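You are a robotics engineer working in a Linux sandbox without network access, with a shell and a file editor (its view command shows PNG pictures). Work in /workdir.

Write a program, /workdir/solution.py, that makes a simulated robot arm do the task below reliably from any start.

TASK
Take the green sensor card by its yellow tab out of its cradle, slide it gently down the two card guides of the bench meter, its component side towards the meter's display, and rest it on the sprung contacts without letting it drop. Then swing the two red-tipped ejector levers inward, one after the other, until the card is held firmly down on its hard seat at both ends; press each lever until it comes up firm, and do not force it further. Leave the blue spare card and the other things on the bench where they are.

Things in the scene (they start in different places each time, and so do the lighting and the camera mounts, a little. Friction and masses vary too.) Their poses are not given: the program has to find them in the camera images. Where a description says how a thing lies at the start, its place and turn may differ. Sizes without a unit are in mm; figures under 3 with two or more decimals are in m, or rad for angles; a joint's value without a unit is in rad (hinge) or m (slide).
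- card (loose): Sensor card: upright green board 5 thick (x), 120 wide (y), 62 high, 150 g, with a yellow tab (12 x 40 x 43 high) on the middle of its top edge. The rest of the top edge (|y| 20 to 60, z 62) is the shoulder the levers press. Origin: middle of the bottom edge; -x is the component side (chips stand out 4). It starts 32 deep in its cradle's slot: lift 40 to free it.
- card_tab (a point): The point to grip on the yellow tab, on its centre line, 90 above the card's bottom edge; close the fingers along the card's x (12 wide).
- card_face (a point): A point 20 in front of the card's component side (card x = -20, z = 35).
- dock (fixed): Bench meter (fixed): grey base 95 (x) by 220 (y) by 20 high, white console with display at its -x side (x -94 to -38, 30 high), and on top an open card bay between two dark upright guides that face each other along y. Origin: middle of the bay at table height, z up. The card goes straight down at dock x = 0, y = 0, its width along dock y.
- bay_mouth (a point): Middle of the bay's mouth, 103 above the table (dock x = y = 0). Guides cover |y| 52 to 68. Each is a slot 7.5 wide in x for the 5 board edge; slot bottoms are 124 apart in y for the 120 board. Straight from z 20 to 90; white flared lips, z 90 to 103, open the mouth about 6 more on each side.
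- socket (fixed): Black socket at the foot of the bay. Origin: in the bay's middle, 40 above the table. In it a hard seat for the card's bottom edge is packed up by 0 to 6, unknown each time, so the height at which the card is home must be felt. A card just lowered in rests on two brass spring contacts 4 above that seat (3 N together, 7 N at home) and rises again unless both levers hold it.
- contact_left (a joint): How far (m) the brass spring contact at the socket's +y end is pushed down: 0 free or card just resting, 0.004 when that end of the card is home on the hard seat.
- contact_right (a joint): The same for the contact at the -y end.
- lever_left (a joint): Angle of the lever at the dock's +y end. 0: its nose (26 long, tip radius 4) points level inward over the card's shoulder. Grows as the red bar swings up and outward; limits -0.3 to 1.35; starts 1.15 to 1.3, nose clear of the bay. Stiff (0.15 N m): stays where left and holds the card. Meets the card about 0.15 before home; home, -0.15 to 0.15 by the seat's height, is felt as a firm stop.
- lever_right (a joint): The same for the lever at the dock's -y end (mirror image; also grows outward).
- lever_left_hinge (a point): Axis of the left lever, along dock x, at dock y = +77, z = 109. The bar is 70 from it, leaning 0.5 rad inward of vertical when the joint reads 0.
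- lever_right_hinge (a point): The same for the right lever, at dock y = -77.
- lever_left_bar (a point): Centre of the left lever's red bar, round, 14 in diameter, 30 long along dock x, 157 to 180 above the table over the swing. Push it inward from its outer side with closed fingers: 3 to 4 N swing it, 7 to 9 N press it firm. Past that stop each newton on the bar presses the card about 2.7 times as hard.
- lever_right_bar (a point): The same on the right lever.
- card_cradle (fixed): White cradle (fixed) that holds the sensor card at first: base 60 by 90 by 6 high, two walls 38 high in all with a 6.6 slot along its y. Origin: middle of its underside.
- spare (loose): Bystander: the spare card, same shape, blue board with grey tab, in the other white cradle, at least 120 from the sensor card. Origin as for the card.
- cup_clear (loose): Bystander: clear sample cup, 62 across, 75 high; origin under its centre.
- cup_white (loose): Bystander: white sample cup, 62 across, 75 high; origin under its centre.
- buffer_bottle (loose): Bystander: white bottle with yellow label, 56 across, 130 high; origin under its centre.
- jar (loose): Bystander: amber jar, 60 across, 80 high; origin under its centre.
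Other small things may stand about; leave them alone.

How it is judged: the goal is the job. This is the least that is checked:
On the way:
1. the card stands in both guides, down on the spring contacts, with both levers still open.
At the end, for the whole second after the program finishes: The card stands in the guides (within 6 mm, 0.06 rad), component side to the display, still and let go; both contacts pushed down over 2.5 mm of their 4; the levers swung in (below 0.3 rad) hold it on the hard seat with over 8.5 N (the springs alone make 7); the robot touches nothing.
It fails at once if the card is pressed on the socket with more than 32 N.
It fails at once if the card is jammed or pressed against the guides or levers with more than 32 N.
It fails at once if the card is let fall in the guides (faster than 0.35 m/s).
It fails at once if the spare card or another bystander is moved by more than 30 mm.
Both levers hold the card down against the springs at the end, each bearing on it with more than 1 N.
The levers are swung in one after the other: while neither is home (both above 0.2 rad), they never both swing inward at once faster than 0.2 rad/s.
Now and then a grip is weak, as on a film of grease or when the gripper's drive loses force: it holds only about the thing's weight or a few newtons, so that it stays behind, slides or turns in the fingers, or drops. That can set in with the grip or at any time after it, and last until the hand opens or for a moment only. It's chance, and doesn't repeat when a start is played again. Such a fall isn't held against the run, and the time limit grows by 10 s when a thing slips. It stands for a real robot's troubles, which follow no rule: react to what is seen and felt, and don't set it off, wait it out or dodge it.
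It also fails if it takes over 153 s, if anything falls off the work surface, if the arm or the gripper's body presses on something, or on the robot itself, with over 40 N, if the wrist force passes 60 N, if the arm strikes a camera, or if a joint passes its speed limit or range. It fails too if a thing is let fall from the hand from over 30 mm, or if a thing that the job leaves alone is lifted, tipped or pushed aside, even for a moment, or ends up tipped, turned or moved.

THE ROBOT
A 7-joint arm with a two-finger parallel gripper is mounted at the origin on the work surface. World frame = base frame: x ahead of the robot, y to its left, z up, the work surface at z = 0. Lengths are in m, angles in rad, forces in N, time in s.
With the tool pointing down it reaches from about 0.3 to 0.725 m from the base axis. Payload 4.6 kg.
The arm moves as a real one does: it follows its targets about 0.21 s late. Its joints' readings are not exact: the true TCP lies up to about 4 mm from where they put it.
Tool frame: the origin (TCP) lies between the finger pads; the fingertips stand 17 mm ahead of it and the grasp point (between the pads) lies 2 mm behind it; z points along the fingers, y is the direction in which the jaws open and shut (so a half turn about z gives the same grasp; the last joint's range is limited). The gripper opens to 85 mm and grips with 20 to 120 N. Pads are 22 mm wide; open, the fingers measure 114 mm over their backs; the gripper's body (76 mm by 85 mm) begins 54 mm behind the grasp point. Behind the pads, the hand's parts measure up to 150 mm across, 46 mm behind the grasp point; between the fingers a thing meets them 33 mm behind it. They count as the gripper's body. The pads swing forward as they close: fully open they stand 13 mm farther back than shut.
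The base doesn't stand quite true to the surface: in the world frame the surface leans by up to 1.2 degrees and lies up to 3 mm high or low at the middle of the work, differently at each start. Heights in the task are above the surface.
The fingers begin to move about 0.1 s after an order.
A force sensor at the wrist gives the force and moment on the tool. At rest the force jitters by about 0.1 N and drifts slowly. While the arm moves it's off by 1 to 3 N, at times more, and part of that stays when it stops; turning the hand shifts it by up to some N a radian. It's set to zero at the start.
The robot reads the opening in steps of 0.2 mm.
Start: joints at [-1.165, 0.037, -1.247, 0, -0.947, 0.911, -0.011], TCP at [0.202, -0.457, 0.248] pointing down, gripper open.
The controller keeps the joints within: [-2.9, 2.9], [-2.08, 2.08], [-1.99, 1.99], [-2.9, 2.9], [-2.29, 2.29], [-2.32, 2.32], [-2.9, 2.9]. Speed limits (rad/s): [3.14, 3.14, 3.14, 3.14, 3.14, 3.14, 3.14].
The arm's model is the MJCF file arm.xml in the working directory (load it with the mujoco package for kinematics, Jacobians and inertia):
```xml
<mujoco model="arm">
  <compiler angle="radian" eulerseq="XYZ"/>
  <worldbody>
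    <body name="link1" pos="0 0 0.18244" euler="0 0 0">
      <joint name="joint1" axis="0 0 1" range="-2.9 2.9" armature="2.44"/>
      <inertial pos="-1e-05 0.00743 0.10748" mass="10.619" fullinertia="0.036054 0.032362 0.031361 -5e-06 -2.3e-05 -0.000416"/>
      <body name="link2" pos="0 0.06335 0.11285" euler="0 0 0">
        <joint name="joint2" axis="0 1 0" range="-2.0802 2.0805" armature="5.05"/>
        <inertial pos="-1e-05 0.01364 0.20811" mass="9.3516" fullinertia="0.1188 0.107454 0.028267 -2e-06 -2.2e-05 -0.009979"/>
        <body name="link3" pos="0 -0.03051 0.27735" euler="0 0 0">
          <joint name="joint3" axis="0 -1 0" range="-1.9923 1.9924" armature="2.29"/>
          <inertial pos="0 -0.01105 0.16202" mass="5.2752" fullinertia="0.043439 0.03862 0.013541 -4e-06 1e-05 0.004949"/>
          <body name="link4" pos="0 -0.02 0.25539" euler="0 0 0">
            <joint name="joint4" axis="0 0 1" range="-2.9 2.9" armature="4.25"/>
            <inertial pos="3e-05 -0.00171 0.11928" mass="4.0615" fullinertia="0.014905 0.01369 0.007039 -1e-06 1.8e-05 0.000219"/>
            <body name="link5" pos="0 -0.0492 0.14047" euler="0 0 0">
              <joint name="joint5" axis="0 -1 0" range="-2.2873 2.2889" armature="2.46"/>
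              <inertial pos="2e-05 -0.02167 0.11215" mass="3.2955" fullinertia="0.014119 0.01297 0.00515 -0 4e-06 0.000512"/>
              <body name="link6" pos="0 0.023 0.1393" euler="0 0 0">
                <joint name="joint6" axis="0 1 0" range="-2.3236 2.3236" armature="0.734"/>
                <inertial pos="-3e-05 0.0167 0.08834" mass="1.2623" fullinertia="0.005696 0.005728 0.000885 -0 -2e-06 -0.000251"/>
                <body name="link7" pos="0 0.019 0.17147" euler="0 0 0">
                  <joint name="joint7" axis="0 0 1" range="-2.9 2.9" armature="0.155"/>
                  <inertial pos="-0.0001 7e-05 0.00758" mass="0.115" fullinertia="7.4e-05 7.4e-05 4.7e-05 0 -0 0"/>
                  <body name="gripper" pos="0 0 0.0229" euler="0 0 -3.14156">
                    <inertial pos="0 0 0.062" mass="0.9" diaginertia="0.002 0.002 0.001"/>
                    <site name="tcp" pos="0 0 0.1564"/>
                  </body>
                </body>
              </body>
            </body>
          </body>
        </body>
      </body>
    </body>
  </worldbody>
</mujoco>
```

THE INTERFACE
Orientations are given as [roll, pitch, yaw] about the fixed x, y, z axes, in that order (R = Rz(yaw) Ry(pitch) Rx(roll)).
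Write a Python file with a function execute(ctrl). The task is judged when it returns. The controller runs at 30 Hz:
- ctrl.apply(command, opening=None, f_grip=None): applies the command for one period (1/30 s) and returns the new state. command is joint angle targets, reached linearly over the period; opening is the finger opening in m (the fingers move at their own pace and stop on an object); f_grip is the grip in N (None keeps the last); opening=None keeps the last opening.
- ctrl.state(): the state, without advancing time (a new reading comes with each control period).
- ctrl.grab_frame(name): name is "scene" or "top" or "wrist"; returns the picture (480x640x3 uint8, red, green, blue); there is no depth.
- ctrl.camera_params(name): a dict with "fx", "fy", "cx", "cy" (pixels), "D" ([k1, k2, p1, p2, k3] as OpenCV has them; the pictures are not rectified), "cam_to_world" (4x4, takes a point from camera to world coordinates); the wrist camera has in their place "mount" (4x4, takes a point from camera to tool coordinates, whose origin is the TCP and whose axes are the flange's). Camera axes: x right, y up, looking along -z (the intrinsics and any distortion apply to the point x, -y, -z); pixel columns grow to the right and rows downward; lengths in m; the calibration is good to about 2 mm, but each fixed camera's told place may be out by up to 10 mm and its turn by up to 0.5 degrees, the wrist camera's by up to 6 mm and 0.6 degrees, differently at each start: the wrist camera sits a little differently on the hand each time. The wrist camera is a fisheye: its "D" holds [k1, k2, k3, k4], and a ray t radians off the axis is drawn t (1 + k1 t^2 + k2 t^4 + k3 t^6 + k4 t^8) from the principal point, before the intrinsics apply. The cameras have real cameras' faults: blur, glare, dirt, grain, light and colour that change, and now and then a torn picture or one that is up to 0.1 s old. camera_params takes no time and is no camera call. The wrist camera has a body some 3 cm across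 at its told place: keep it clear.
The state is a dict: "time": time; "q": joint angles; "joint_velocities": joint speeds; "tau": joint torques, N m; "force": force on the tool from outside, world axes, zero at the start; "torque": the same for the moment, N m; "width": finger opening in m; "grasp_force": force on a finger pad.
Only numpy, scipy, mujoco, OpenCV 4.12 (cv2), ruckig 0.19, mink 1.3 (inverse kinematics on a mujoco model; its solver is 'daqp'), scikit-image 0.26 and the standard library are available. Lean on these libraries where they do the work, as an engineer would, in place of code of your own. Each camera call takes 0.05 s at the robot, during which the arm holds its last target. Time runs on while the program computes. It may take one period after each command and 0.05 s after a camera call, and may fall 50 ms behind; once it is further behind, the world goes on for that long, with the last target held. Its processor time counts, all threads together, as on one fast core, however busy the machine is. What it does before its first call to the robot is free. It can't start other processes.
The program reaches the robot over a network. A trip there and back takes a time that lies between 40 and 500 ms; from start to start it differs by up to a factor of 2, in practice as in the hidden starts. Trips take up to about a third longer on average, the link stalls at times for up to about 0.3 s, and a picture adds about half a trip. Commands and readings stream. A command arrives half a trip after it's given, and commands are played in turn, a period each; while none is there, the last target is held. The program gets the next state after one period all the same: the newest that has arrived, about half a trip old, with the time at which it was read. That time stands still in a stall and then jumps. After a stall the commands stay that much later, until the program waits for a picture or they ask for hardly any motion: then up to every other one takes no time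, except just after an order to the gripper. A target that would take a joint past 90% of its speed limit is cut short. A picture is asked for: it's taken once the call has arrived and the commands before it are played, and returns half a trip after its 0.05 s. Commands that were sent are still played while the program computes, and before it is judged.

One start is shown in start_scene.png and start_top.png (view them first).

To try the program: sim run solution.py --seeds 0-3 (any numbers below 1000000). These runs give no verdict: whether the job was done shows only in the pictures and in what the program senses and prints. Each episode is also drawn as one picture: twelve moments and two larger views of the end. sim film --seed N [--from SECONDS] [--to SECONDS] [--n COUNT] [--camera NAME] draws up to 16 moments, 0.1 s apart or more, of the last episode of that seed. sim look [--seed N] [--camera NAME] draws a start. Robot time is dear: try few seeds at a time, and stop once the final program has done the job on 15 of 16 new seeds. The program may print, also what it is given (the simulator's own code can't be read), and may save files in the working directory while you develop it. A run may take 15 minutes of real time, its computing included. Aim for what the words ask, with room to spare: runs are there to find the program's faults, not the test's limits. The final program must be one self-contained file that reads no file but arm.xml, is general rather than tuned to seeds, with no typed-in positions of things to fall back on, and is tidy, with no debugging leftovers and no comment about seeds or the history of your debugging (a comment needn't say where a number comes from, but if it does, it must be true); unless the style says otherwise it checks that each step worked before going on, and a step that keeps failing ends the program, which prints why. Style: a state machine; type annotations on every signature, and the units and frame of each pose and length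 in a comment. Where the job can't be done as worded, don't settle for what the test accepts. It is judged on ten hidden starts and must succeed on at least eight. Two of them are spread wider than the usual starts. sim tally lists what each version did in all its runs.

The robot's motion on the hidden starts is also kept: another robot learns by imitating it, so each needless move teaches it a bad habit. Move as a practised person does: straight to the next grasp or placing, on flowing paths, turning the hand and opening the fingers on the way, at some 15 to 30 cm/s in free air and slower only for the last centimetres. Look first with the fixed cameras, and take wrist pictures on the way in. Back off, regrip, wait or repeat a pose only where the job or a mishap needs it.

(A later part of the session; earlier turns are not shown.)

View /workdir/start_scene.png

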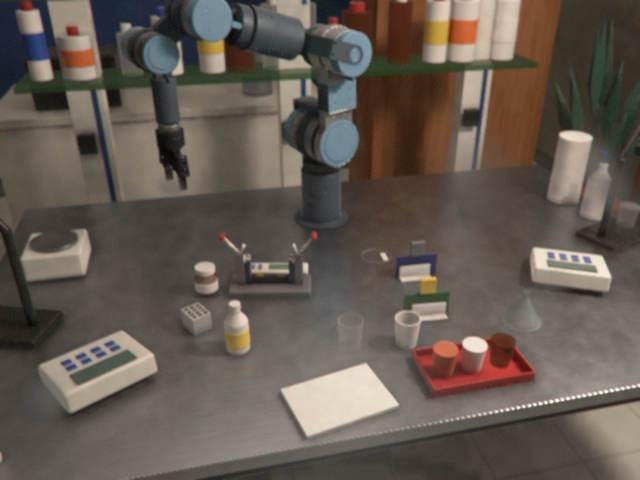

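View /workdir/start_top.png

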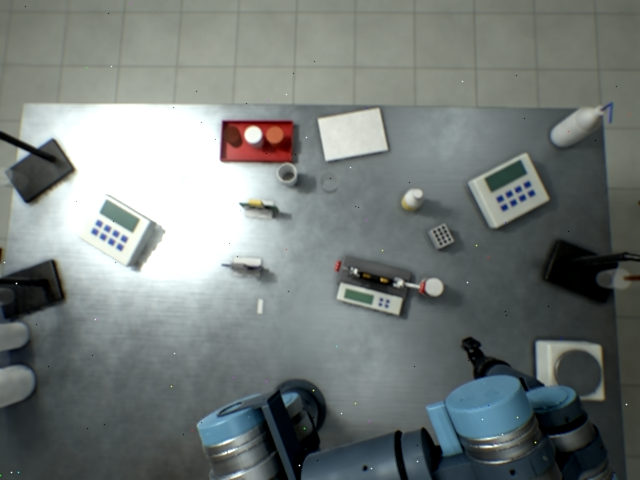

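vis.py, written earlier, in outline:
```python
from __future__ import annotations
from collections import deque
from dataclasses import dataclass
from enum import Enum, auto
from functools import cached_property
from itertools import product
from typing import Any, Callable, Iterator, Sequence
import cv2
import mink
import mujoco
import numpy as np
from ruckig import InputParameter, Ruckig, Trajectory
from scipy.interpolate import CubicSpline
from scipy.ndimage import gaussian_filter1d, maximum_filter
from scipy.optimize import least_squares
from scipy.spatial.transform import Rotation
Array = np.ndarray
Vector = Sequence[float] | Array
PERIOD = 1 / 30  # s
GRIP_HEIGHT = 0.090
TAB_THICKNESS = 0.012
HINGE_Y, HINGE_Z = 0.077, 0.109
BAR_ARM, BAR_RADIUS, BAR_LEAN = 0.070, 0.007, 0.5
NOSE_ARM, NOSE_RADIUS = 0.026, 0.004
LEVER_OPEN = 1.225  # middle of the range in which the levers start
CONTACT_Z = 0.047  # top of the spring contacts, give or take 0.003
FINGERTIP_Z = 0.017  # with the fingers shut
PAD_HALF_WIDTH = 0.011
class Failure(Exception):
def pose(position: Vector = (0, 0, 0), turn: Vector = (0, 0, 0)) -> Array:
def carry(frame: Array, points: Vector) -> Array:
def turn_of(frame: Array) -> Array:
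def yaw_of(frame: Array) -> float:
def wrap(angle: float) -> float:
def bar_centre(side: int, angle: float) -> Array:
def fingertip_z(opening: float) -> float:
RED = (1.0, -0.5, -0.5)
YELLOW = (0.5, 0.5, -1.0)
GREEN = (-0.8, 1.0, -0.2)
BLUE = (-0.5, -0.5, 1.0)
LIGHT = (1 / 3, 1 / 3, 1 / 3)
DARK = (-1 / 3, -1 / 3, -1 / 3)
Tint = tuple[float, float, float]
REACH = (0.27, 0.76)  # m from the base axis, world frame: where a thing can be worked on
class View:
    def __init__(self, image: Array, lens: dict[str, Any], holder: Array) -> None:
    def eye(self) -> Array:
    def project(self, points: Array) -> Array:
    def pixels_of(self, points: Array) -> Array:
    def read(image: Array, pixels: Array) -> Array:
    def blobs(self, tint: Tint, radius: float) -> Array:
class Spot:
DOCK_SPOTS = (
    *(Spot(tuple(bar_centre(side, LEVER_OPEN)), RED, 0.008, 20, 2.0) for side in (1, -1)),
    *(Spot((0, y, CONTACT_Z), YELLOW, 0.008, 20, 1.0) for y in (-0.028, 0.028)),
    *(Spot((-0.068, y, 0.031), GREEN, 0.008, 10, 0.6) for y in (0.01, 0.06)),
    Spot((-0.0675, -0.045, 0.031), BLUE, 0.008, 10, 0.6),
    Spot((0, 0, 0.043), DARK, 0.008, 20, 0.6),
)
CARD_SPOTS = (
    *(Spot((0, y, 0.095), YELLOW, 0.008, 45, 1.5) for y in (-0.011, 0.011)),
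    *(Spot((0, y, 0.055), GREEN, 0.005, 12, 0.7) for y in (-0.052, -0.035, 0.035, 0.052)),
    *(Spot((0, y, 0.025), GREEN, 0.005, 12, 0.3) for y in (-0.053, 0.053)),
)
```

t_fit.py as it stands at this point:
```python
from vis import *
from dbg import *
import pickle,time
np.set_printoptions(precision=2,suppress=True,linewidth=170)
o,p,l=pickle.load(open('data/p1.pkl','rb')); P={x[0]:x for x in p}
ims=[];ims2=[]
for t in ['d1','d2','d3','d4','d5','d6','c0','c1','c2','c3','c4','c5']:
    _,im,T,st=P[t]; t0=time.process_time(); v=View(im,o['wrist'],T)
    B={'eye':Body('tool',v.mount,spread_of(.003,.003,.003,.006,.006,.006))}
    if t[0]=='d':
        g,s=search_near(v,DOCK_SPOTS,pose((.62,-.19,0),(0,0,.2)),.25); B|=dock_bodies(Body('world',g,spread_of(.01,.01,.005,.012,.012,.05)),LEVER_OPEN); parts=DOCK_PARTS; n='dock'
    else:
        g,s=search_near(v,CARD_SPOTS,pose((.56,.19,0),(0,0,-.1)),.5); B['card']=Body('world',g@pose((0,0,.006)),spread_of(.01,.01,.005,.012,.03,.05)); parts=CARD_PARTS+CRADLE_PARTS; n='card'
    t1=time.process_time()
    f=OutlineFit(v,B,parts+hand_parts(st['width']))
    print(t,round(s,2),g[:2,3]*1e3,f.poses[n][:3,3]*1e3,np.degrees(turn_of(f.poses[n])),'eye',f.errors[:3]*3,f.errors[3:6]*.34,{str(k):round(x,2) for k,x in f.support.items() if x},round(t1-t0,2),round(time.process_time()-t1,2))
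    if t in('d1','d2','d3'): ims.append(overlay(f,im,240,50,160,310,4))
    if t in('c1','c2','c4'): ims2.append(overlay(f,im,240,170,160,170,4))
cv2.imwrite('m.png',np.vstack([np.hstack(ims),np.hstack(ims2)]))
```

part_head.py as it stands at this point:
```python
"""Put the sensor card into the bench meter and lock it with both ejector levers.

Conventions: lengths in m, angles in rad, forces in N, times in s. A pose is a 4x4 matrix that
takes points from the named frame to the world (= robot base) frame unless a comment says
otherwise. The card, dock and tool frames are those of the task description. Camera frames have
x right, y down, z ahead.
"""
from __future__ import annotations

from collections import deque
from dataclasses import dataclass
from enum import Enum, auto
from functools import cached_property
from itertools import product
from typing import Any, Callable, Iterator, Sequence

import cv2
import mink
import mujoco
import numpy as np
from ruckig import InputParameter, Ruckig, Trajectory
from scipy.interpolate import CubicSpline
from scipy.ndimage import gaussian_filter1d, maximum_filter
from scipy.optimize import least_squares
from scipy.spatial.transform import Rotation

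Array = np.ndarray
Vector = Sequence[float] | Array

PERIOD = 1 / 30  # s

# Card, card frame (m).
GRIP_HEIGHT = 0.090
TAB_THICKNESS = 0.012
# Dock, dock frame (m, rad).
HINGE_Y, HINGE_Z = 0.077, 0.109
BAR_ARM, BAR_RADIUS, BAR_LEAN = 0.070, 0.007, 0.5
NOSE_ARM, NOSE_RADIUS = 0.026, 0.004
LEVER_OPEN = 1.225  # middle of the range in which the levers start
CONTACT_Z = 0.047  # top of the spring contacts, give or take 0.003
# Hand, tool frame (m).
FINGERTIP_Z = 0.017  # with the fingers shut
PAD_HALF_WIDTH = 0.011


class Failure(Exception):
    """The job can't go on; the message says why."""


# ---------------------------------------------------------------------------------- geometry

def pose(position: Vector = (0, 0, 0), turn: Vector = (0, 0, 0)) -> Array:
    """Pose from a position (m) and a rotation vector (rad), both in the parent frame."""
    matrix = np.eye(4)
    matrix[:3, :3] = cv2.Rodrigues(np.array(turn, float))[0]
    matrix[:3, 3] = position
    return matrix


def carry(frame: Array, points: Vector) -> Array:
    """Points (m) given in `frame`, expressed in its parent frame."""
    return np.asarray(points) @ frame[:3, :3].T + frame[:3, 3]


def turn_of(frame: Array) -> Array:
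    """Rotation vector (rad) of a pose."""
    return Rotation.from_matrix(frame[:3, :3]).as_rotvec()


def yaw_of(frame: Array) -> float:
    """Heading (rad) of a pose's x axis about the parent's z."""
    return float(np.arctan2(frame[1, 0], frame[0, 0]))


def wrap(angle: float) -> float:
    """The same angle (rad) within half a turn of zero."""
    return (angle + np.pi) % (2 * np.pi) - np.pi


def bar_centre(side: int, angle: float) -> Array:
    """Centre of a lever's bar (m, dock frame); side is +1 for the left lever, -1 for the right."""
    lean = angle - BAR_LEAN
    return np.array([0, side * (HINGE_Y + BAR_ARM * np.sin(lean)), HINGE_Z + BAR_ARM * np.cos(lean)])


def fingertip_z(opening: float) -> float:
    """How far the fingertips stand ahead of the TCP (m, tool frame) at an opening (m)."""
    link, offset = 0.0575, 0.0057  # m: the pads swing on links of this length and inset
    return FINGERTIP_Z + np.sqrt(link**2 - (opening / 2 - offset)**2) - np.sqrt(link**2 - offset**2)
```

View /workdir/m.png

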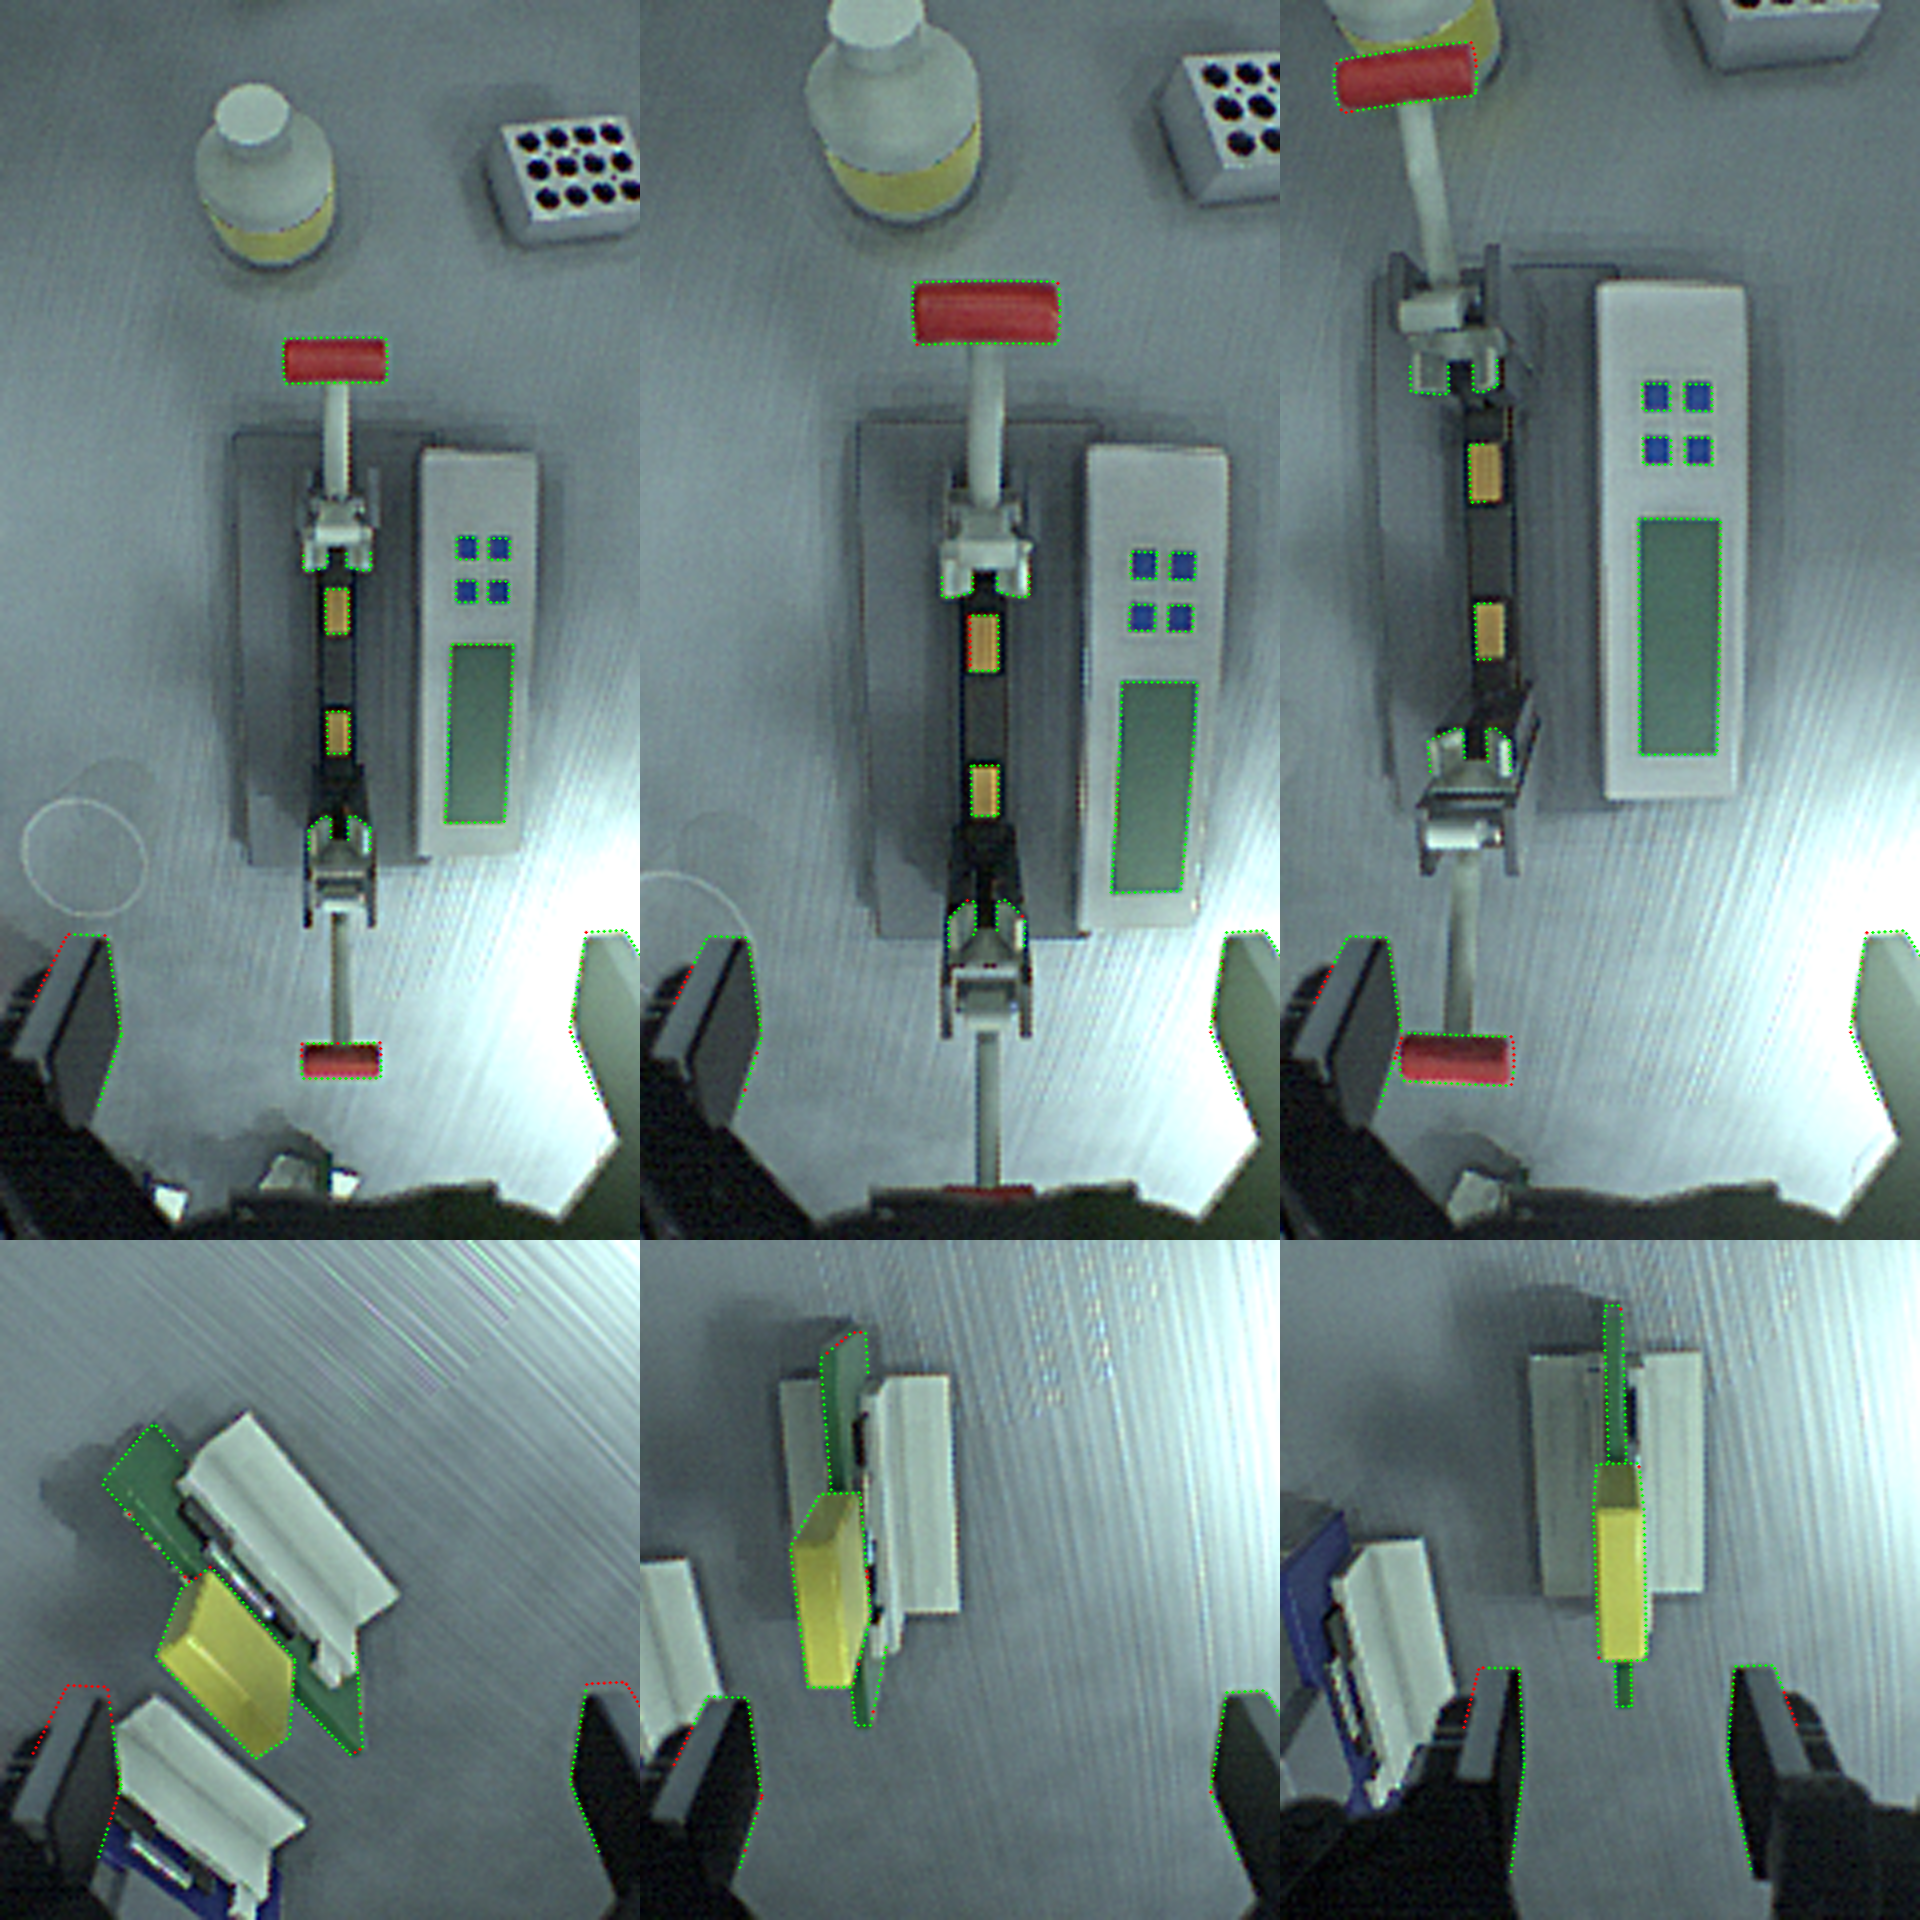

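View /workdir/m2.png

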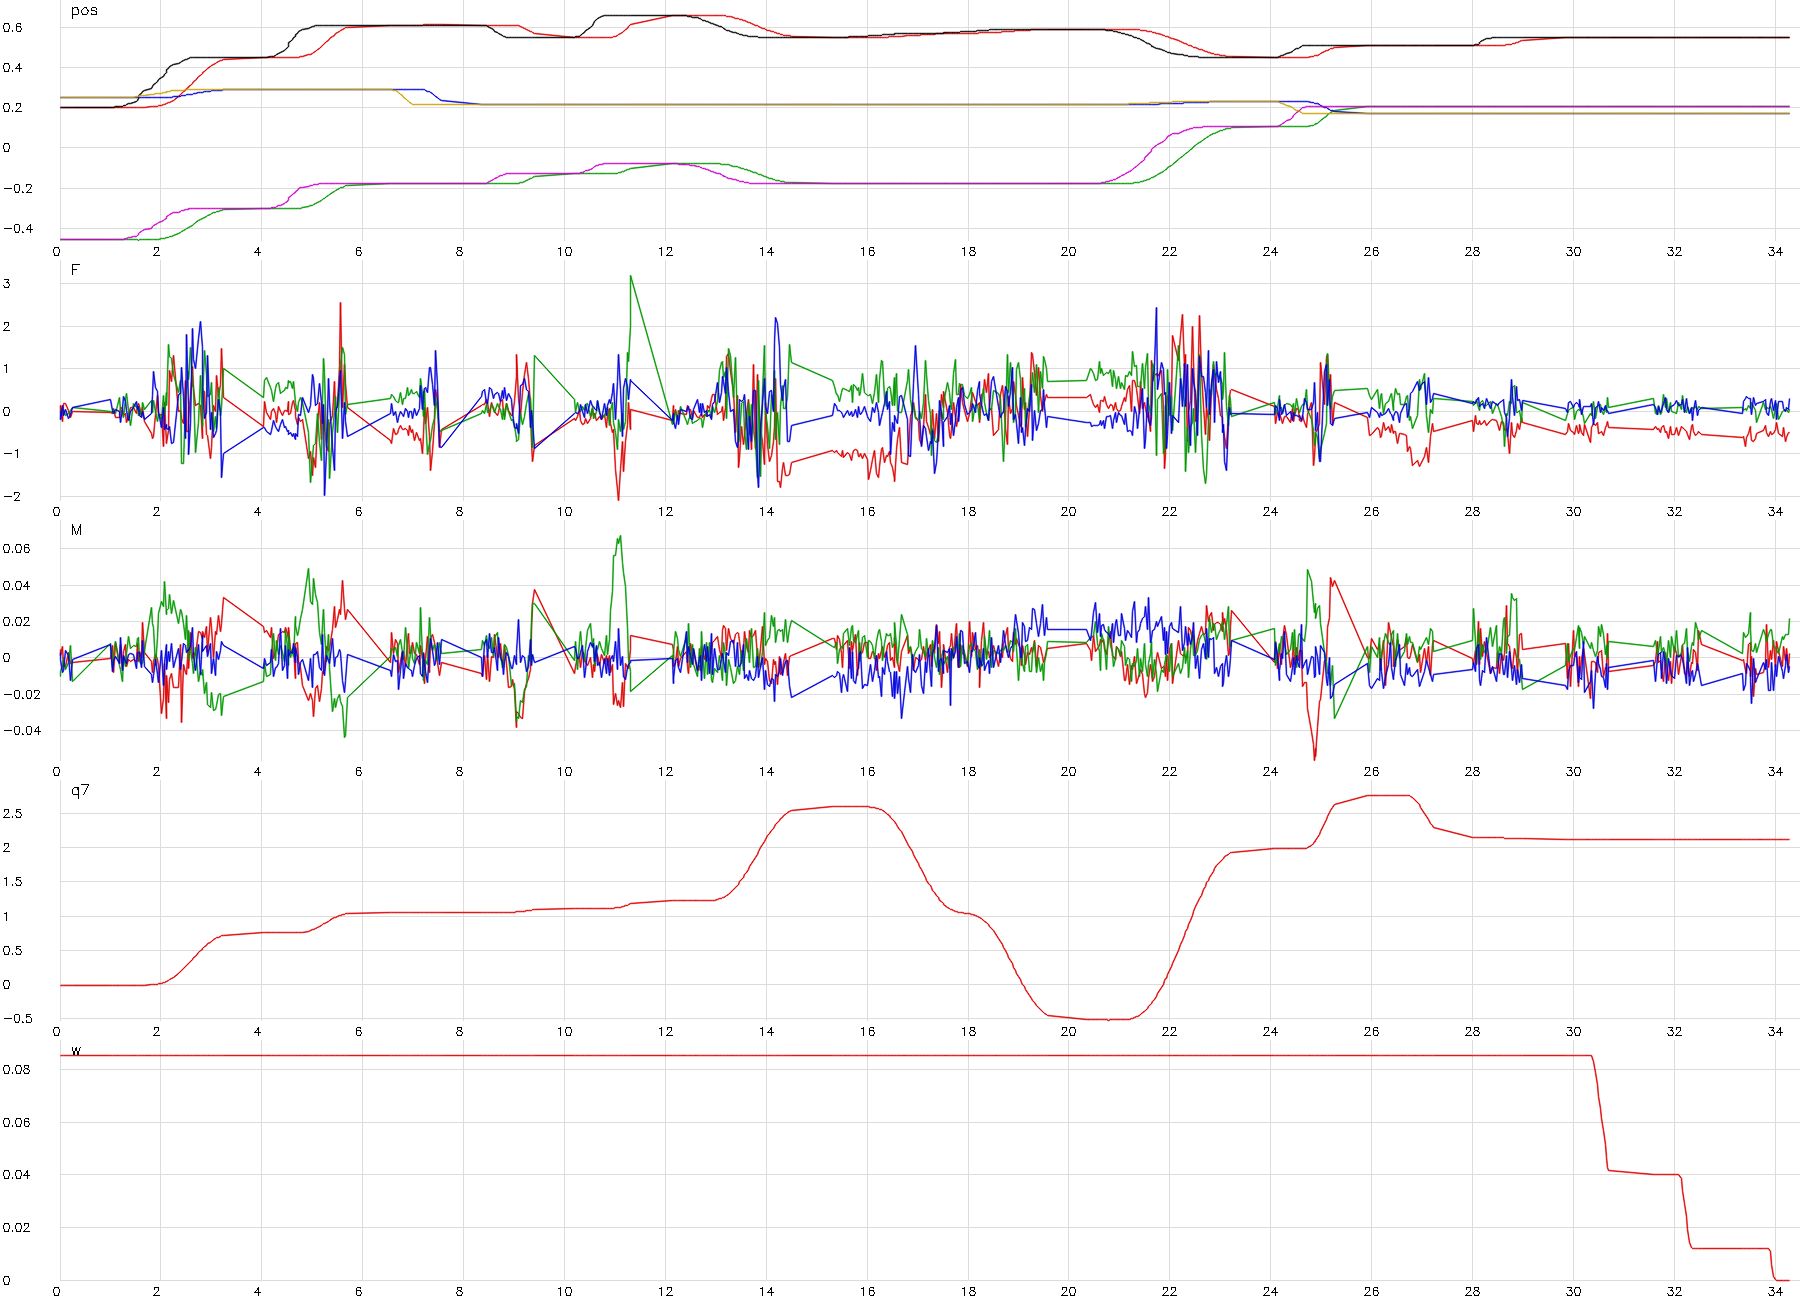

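```bash
cd /workdir; cat > t_chip.py <<'E'
from vis import *
import pickle
o,p,l=pickle.load(open('data/p1.pkl','rb')); P={x[0]:x for x in p}
ims=[]
for t in ['c1','c2','c0']:
    _,im,T,st=P[t]; v=View(im,o['wrist'],T)
    B={'eye':Body('tool',v.mount,spread_of(.003,.003,.003,.006,.006,.006))}
    g,s=search_near(v,CARD_SPOTS,pose((.56,.19,0),(0,0,-.1)),.5); B['card']=Body('world',g@pose((0,0,.006)),spread_of(.01,.01,.005,.012,.03,.05))
    f=OutlineFit(v,B,CARD_PARTS+CRADLE_PARTS+hand_parts(st['width']))
    E=np.linalg.inv(f.poses['eye'])@f.poses['card']; print(np.linalg.inv(E)[:3,3])
    row=[]
    for x in (-.0025,-.0065):
        z,y=np.mgrid[.07:0:-.00015,-.065:.065:.00015]
        r=cv2.convertScaleAbs(v.read(v.rgb,v.project(carry(E,np.stack([0*y+x,y,z],-1))))[...,::-1],alpha=1.8)
        for k in range(0,70,10): cv2.putText(r,str(k),(0,int((70-k)/.15)),0,.5,(0,0,255))
        for k in range(-60,70,10): cv2.putText(r,'|'+str(k),(int((65+k)/.15),460),0,.4,(0,0,255))
        row.append(r)
    ims.append(np.hstack(row))
cv2.imwrite('m.png',np.vstack(ims))
E
python t_chip.py
```

View /workdir/m.png

```text
[-0.09370678 -0.07628034  0.29521424]
[-0.0421151  -0.09292378  0.29780507]
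[-0.09147665 -0.20243931  0.36343986]
```

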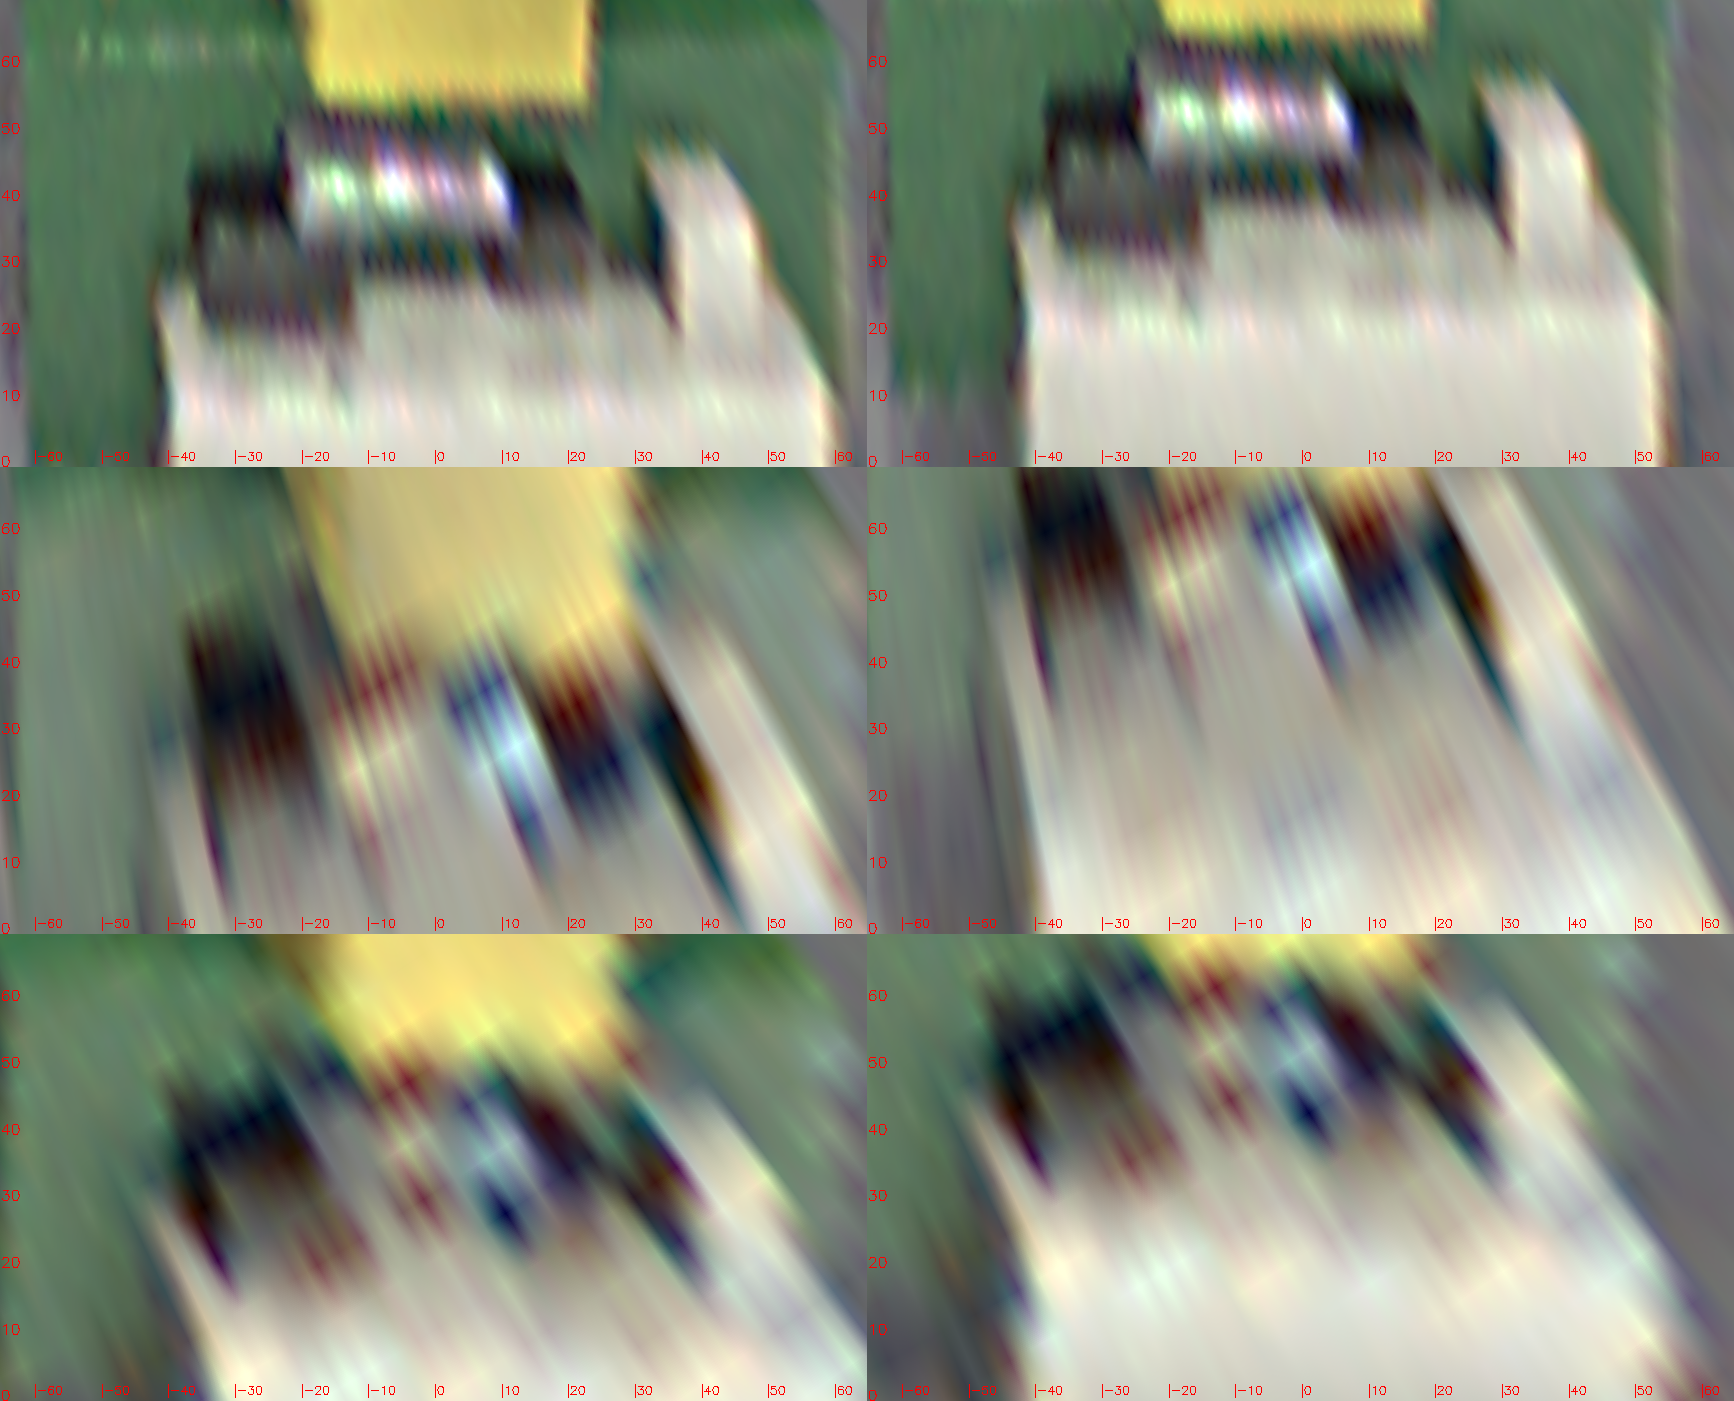

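```bash
cd /workdir; cat > part_arm.py <<'E'

# ---------------------------------------------------------------------------------- the arm

FAST, BRISK, CAREFUL = 0.28, 0.15, 0.06  # m/s
TURN_SPEED = 1.2  # rad/s
Stop = tuple[Array, float]  # a tool pose (world frame) and the speed (m/s) on the way to it


def hand_angles(tool: Array) -> Array:
    """Roll, pitch and yaw (rad, world frame) of a tool pose, counted so that joint 7 never wraps."""
    roll, pitch, yaw = Rotation.from_matrix(tool[:3, :3]).as_euler("xyz")
    bearing = np.arctan2(tool[1, 3], tool[0, 3])
    return np.array([roll % (2 * np.pi), pitch, bearing + wrap(yaw - bearing)])


def flowing_path(start: Array, stops: Sequence[Stop], blend: float) -> list[Array]:
    """Tool poses (world frame), one a period, through the stops; speed changes take `blend` s."""
    knots = np.array([np.r_[tool[:3, 3], hand_angles(tool)] for tool in (start, *(tool for tool, _ in stops))])
    legs = np.diff(knots, axis=0)
    durations = np.maximum(np.linalg.norm(legs[:, :3], axis=1) / [speed for _, speed in stops],
                           np.linalg.norm(legs[:, 3:], axis=1) / TURN_SPEED)
    times = np.r_[0, np.cumsum(durations + 1e-6)]
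    window = np.hanning(2 * round(blend / PERIOD / 2) + 3)[1:-1]
    margin = len(window) // 2
    ticks = PERIOD * np.arange(1 - margin, np.ceil(times[-1] / PERIOD) + margin + 1)
    rows = convolve1d(np.stack([np.interp(ticks, times, column) for column in knots.T], -1),
                      window / window.sum(), axis=0, mode="nearest")
    turns = Rotation.from_euler("xyz", rows[:, 3:]).as_rotvec()
    return [pose(position, turn) for position, turn in zip(rows[:, :3], turns)]


class Arm:
    """Streams tool poses to the robot and keeps its latest readings."""

    JOINT_STEP = 2.5 * PERIOD  # rad a period, the most that is ever asked of a joint

    def __init__(self, ctrl: Any) -> None:
        self.ctrl = ctrl
        model = mujoco.MjModel.from_xml_path("arm.xml")
        self.planned, self.measured = mink.Configuration(model), mink.Configuration(model)
        self.reach = mink.FrameTask("tcp", "site", position_cost=1.0, orientation_cost=0.5, lm_damping=1e-3)
        self.posture = mink.PostureTask(model, cost=3e-3 * np.array([0, 0, 1, 3, 1, 1, 0]))
        self.limits = [mink.ConfigurationLimit(model)]
        self.forces: deque[Array] = deque(maxlen=10)  # N, world frame, newest last
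        self.time = -1.0
        self.take(ctrl.state())
        self.planned.update(self.measured.q)
        self.posture.set_target(self.measured.q)
        self.target = self.tool  # the pose last commanded, world frame

    def take(self, state: dict[str, Any]) -> None:
        """Keep a reading."""
        self.fresh = state["time"] > self.time  # false while the link stalls
        self.time, self.opening = state["time"], state["width"]
        self.measured.update(np.asarray(state["q"]))
        self.tool = self.measured.get_transform_frame_to_world("tcp", "site").as_matrix()  # world frame
        if self.fresh:
            self.forces.append(np.asarray(state["force"]))

    def force(self, count: int = 3) -> Array:
        """Mean of the newest force readings (N on the tool, world frame)."""
        return np.mean(list(self.forces)[-count:], axis=0)

    def step(self, tool: Array, opening: float | None = None, grip: float | None = None) -> None:
        """Command a tool pose (world frame), an opening (m) and a grip (N) for one period."""
        before = self.planned.q.copy()
        self.reach.set_target(mink.SE3.from_matrix(tool))
        for _ in range(2):
            speed = mink.solve_ik(self.planned, [self.reach, self.posture], 1.0, "daqp", 1e-6, limits=self.limits)
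            self.planned.integrate_inplace(speed, 1.0)
        missed = np.linalg.norm(self.reach.compute_error(self.planned)[:3])
        if missed > 0.003 or np.abs(self.planned.q - before).max() > self.JOINT_STEP:
            raise Failure(f"the arm can't reach {tool[:3, 3].round(3)}")
        self.target = tool
        self.take(self.ctrl.apply(self.planned.q.copy(), opening, grip))

    def move(self, stops: Sequence[Stop], opening: float | None = None, blend: float = 0.6,
             until: Callable[[], bool] = lambda: False) -> bool:
        """Flow through the stops; brake and return False if `until` comes true on the way."""
        path = flowing_path(self.target, stops, blend)
        for index, tool in enumerate(path):
            self.step(tool, opening)
            opening = None
            if until():
                for ahead in np.cumsum(np.linspace(0.9, 0.1, 8)) + index:
                    last, share = min(int(ahead), len(path) - 2), min(ahead - min(int(ahead), len(path) - 2), 1)
                    between = path[last].copy()
                    between[:3, 3] += share * (path[last + 1][:3, 3] - path[last][:3, 3])
                    self.step(between)
                return False
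        return True

    def hold(self, seconds: float, until: Callable[[], bool] = lambda: False) -> bool:
        """Stay put until `until` comes true (True) or the time is over (False)."""
        for _ in range(round(seconds / PERIOD)):
            self.step(self.target)
            if until():
                return True
        return False

    def look(self, camera: str) -> View:
        """Take a picture; for the wrist camera the arm first catches up with its target."""
        if camera == "wrist":
            self.hold(0.3)
        image = self.ctrl.grab_frame(camera)
        self.take(self.ctrl.state())
        return View(image, self.ctrl.camera_params(camera), self.tool if camera == "wrist" else np.eye(4))

E
cat > part_job.py <<'E'

# ---------------------------------------------------------------------------------- the job

class State(Enum):
    SURVEY = auto()
    SIGHT_CARD = auto()
    GRASP = auto()
    CARRY = auto()
    SIGHT_BAY = auto()
    LOWER = auto()
    RELEASE = auto()
    SWING_LEVER = auto()
    INSPECT = auto()
    DONE = auto()


class Job:
    READY_OPENING = 0.040
    GRIP = 20.0

    def __init__(self, ctrl: Any) -> None:
        self.arm = Arm(ctrl)
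        self.eye = None
        self.levers = [-1, 1]

    def run(self) -> None:
        state = State.SURVEY
        while state is not State.DONE:
            print(round(self.arm.time, 2), state.name)
            state = getattr(self, state.name.lower())()

    def grip_on(self, facing: int) -> Array:
        return pose((0, 0, GRIP_HEIGHT - 0.002), (0, 0, -facing * np.pi / 2)) @ pose(turn=(np.pi, 0, 0))

    def survey(self) -> State:
        views = [self.arm.look(name) for name in ("scene", "top")]
        self.dock, a = search_bench(views, DOCK_SPOTS, np.arange(-np.pi, np.pi, 0.06))
        self.card, b = search_bench(views, CARD_SPOTS, np.arange(-np.pi / 2, np.pi / 2, 0.08))
        print("dock", self.dock[:2, 3], yaw_of(self.dock), a, "card", self.card[:2, 3], yaw_of(self.card), b)
        return State.SIGHT_CARD

    def sight_card(self) -> State:
        arm = self.arm
        self.facing = 1
        lookout = self.card @ pose((-0.07, 0, 0.115)) @ self.grip_on(self.facing)
        arm.move([(lookout, FAST)], self.READY_OPENING, blend=0.8)
        view = arm.look("wrist")
        guess, score = search_near(view, CARD_SPOTS, self.card, 0.5)
        bodies = {"eye": Body("tool", view.mount, spread_of(*[0.003] * 3, *[0.005] * 3)),
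                  "card": Body("world", guess @ pose((0, 0, 0.006)), spread_of(0.01, 0.01, 0.004, 0.012, 0.012, 0.05))}
        fit = OutlineFit(view, bodies, CARD_PARTS + CRADLE_PARTS + hand_parts(arm.opening))
        self.eye, self.card = fit.refined("eye"), fit.poses["card"]
        print("card", score, self.card[:3, 3] * 1e3, turn_of(self.card), fit.errors[:6], fit.support)
        if fit.support["card"] < 0.6:
            raise Failure("no card")
        return State.GRASP

    def grasp(self) -> State:
        arm = self.arm
        grip = self.grip_on(self.facing)
        arm.move([(self.card @ pose((0, 0, 0.055)) @ grip, BRISK), (self.card @ pose((0, 0, 0.015)) @ grip, 0.1),
                  (self.card @ grip, CAREFUL)], blend=0.5)
        arm.step(arm.target, 0.0, self.GRIP)
        arm.hold(2.0, lambda: arm.opening < TAB_THICKNESS + 0.002)
        arm.hold(0.2)
        print("width", arm.opening, arm.force())
        self.held = np.linalg.inv(grip)
        return State.CARRY

    def carry(self) -> State:
        arm = self.arm
        grip = np.linalg.inv(self.held)
        over = self.dock @ pose((0, 0, 0.180)) @ grip
        up = pose((0, 0, 0.19)) @ arm.target
        ok = arm.move([(self.card @ pose((0, 0, 0.04)) @ grip, 0.12), (up, FAST), (pose((0, 0, 0.02)) @ over, FAST), (over, BRISK)],
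                 until=lambda: arm.opening < 0.007)
        if not ok:
            raise Failure("lost")
        return State.SIGHT_BAY

    def sight_bay(self) -> State:
        arm = self.arm
        view = arm.look("wrist")
        guess, score = search_near(view, DOCK_SPOTS, self.dock, 0.25)
        bodies = {"eye": self.eye, "card": Body("tool", self.held, spread_of(0.0002, 0.002, 0.002, 0.01, 0.002, 0.002)),
                  **dock_bodies(Body("world", guess, spread_of(0.01, 0.01, 0.004, 0.012, 0.012, 0.05)), LEVER_OPEN)}
        fit = OutlineFit(view, bodies, CARD_PARTS + DOCK_PARTS + hand_parts(arm.opening))
        self.eye, self.dock, self.held = fit.refined("eye"), fit.poses["dock"], fit.refined("card").guess
        print("dock", score, self.dock[:3, 3] * 1e3, turn_of(self.dock), fit.errors, fit.support)
        if fit.support["dock"] < 0.6:
            raise Failure("no dock")
        return State.LOWER

    def lower(self) -> State:
        arm = self.arm
        grip = np.linalg.inv(self.held)
        bias = arm.force(1)
        def at(z): return self.dock @ pose((0, 0, z)) @ grip
        def push(): return (arm.force() - bias) @ self.dock[:3, :3]
        if not arm.move([(at(0.155), 0.1), (at(0.14), 0.04), (at(0.058), 0.02)], until=lambda: push()[2] > 5):
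            raise Failure("jam")
        z = 0.058
        while push()[2] < 2.2 and z > 0.036:
            z -= 0.003 * PERIOD
            arm.step(at(z))
        self.rest = (np.linalg.solve(self.dock, arm.tool) @ self.held)[2, 3]
        print("rest", self.rest, z, push())
        arm.hold(1.0)
        arm.move([(at(self.rest), 0.01)], blend=0.2)
        return State.RELEASE

    def release(self) -> State:
        arm = self.arm
        arm.step(arm.target, 0.03)
        arm.hold(2.0, lambda: arm.opening > 0.016)
        arm.move([(pose((0, 0, 0.075)) @ arm.target, BRISK)])
        arm.look("wrist")
        return State.SWING_LEVER

    def pusher(self, side: int, angle: float, gap: float = 0.0) -> Array:
        tilt = 0.45 * np.clip((1.0 - angle) / 0.65, 0, 1)
        finger = pose((0, side * (BAR_RADIUS + PAD_HALF_WIDTH + gap), FINGERTIP_Z - 0.009), (0, 0, -self.facing * np.pi / 2))
        return self.dock @ pose(bar_centre(side, angle), (side * tilt, 0, 0)) @ finger @ pose(turn=(np.pi, 0, 0))

    def swing_lever(self) -> State:
        arm = self.arm
        side = self.levers.pop(0)
        home = np.arcsin((self.rest - 0.004 + 0.062 + NOSE_RADIUS - HINGE_Z) / NOSE_ARM)
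        start = self.pusher(side, 1.3, 0.006)
        above = pose((0, 0, 0.05)) @ start
        arm.move([(above, FAST), (start, 0.1)], 0.0)
        arm.hold(0.8)
        bias = arm.force(5)
        angle = home + 0.2
        arm.move([(self.pusher(side, a), 0.05) for a in np.linspace(1.3, angle, 16)], blend=0.4)
        def effort():
            lean = angle - BAR_LEAN
            return (arm.force() - bias) @ self.dock[:3, :3] @ [0, side * np.cos(lean), -np.sin(lean)]
        while effort() < 6.5 and angle > -0.3:
            angle -= 0.0015 / BAR_ARM * PERIOD
            arm.step(self.pusher(side, angle))
        arm.hold(1.5)
        print("lever", side, home, angle, effort())
        arm.move([(self.pusher(side, angle, 0.003), 0.003)], blend=0.2)
        arm.move([(self.pusher(side, angle, 0.008), CAREFUL), (pose((0, 0, 0.045)) @ self.pusher(side, angle, 0.008), BRISK)])
        self.done = getattr(self, "done", {}); self.done[side] = angle
        return State.SWING_LEVER if self.levers else State.INSPECT

    def inspect(self) -> State:
        arm = self.arm
        arm.move([(self.dock @ pose((-0.04, 0.03, 0.16)) @ self.grip_on(self.facing), BRISK)], 0.085)
        arm.look("wrist")
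        for side in (-1, 1):
            angle = self.done[side] + 0.08
            arm.move([(pose((0, 0, 0.05)) @ self.pusher(side, angle, 0.003), BRISK), (self.pusher(side, angle, 0.003), 0.08), (self.pusher(side, angle), 0.02)], 0.0)
            arm.hold(1.0)
            bias = arm.force(5)
            def effort():
                lean = angle - BAR_LEAN
                return (arm.force() - bias) @ self.dock[:3, :3] @ [0, side * np.cos(lean), -np.sin(lean)]
            while effort() < 6.5 and angle > -0.3:
                angle -= 0.0015 / BAR_ARM * PERIOD
                arm.step(self.pusher(side, angle))
            arm.hold(1.5)
            print("again", side, angle, effort())
            arm.move([(self.pusher(side, angle, 0.008), CAREFUL), (pose((0, 0, 0.045)) @ self.pusher(side, angle, 0.008), BRISK)])
        return State.DONE


def execute(ctrl: Any) -> None:
    try:
        Job(ctrl).run()
    except Failure as failure:
        print(f"Stopped: {failure}")
E
sed -i '/^from ruckig/d; /^from scipy.interpolate/d; s/^from scipy.ndimage import /from scipy.ndimage import convolve1d, /' part_head.py
cat > wrap.py <<'E'

import pickle as _p, glob as _g, os as _o, sys as _s
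_execute = execute
class _Rec:
    def __init__(s, c):
        s.c = c; s.n = len(_g.glob('data/run_*.pkl')); s.f = open(f'data/run_{s.n}.pkl', 'wb'); print('log', s.n)
        s.w(('params', {n: c.camera_params(n) for n in ('scene', 'top', 'wrist')}))
    def w(s, x): _p.dump(x, s.f); s.f.flush()
    def state(s): return s.c.state()
    def camera_params(s, n): return s.c.camera_params(n)
    def apply(s, q, opening=None, f_grip=None):
        st = s.c.apply(q, opening, f_grip); s.w(('step', q, opening, st)); return st
    def grab_frame(s, n):
        im = s.c.grab_frame(n); s.w(('pic', n, im, s.c.state())); return im
_fit_init = OutlineFit.__init__
def execute(ctrl):
    np.set_printoptions(precision=3, suppress=True, linewidth=200)
    r = _Rec(ctrl)
    def init(self, *a, **k):
        _fit_init(self, *a, **k); r.w(('fit', dict(self.poses), dict(self.support), self.errors, {n: (b.parent, b.guess, b.spread) for n, b in self.bodies.items()}))
    OutlineFit.__init__ = init
    _execute(r)
E
cat > mk.sh <<'E'
cat part_head.py part_vis.py part_fit.py part_arm.py part_job.py > solution.py; cat solution.py wrap.py > dev.py
E
sh mk.sh; cat > dry2.py <<'E'
from solution import *
import solution, pickle
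# kinematic dry run with vision stubbed out
class C:
    def __init__(s): s.q=np.array([-1.165, 0.037, -1.247, 0, -0.947, 0.911, -0.011]); s.t=0; s.mx=0; s.w=.085
    def state(s): return dict(q=s.q,time=s.t,force=np.zeros(3),torque=np.zeros(3),width=s.w,grasp_force=0)
    def apply(s,q,o=None,g=None):
        s.mx=max(s.mx,np.abs(q-s.q).max()*30); s.q=q; s.t+=1/30
        if o is not None: s.w=max(o,.012)
        return s.state()
c=C(); j=Job(c); j.arm.look=lambda n:print('  look',c.q.round(2),round(c.mx,2))
j.dock=pose((.61,-.18,0),(0,0,.22)); j.card=pose((.55,.2,.006),(0,0,-.2)); j.facing=1
j.arm.move([(j.card @ pose((-0.07, 0, 0.115)) @ j.grip_on(1), FAST)],.04,.8); j.grasp(); j.carry(); j.lower(); j.release(); j.swing_lever(); j.swing_lever(); j.inspect(); print(c.t,c.mx)
E
python dry2.py
```

```text
width 0.012 [0. 0. 0.]
rest 0.03599758533115735 0.03599999999999937 [0. 0. 0.]
  look [-0.3   0.49 -0.86  0.   -0.77  1.01  1.05] 1.01
lever -1 -0.43694094897590774 -0.30051237754733706 0.0
lever 1 -0.43694094897590774 -0.30051237754733706 0.0
  look [-0.28  0.33 -0.95  0.   -0.84  1.02  1.07] 1.01
again -1 -0.300512377547338 0.0
again 1 -0.300512377547338 0.0
67.43333333333207 1.1048219125551797
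```

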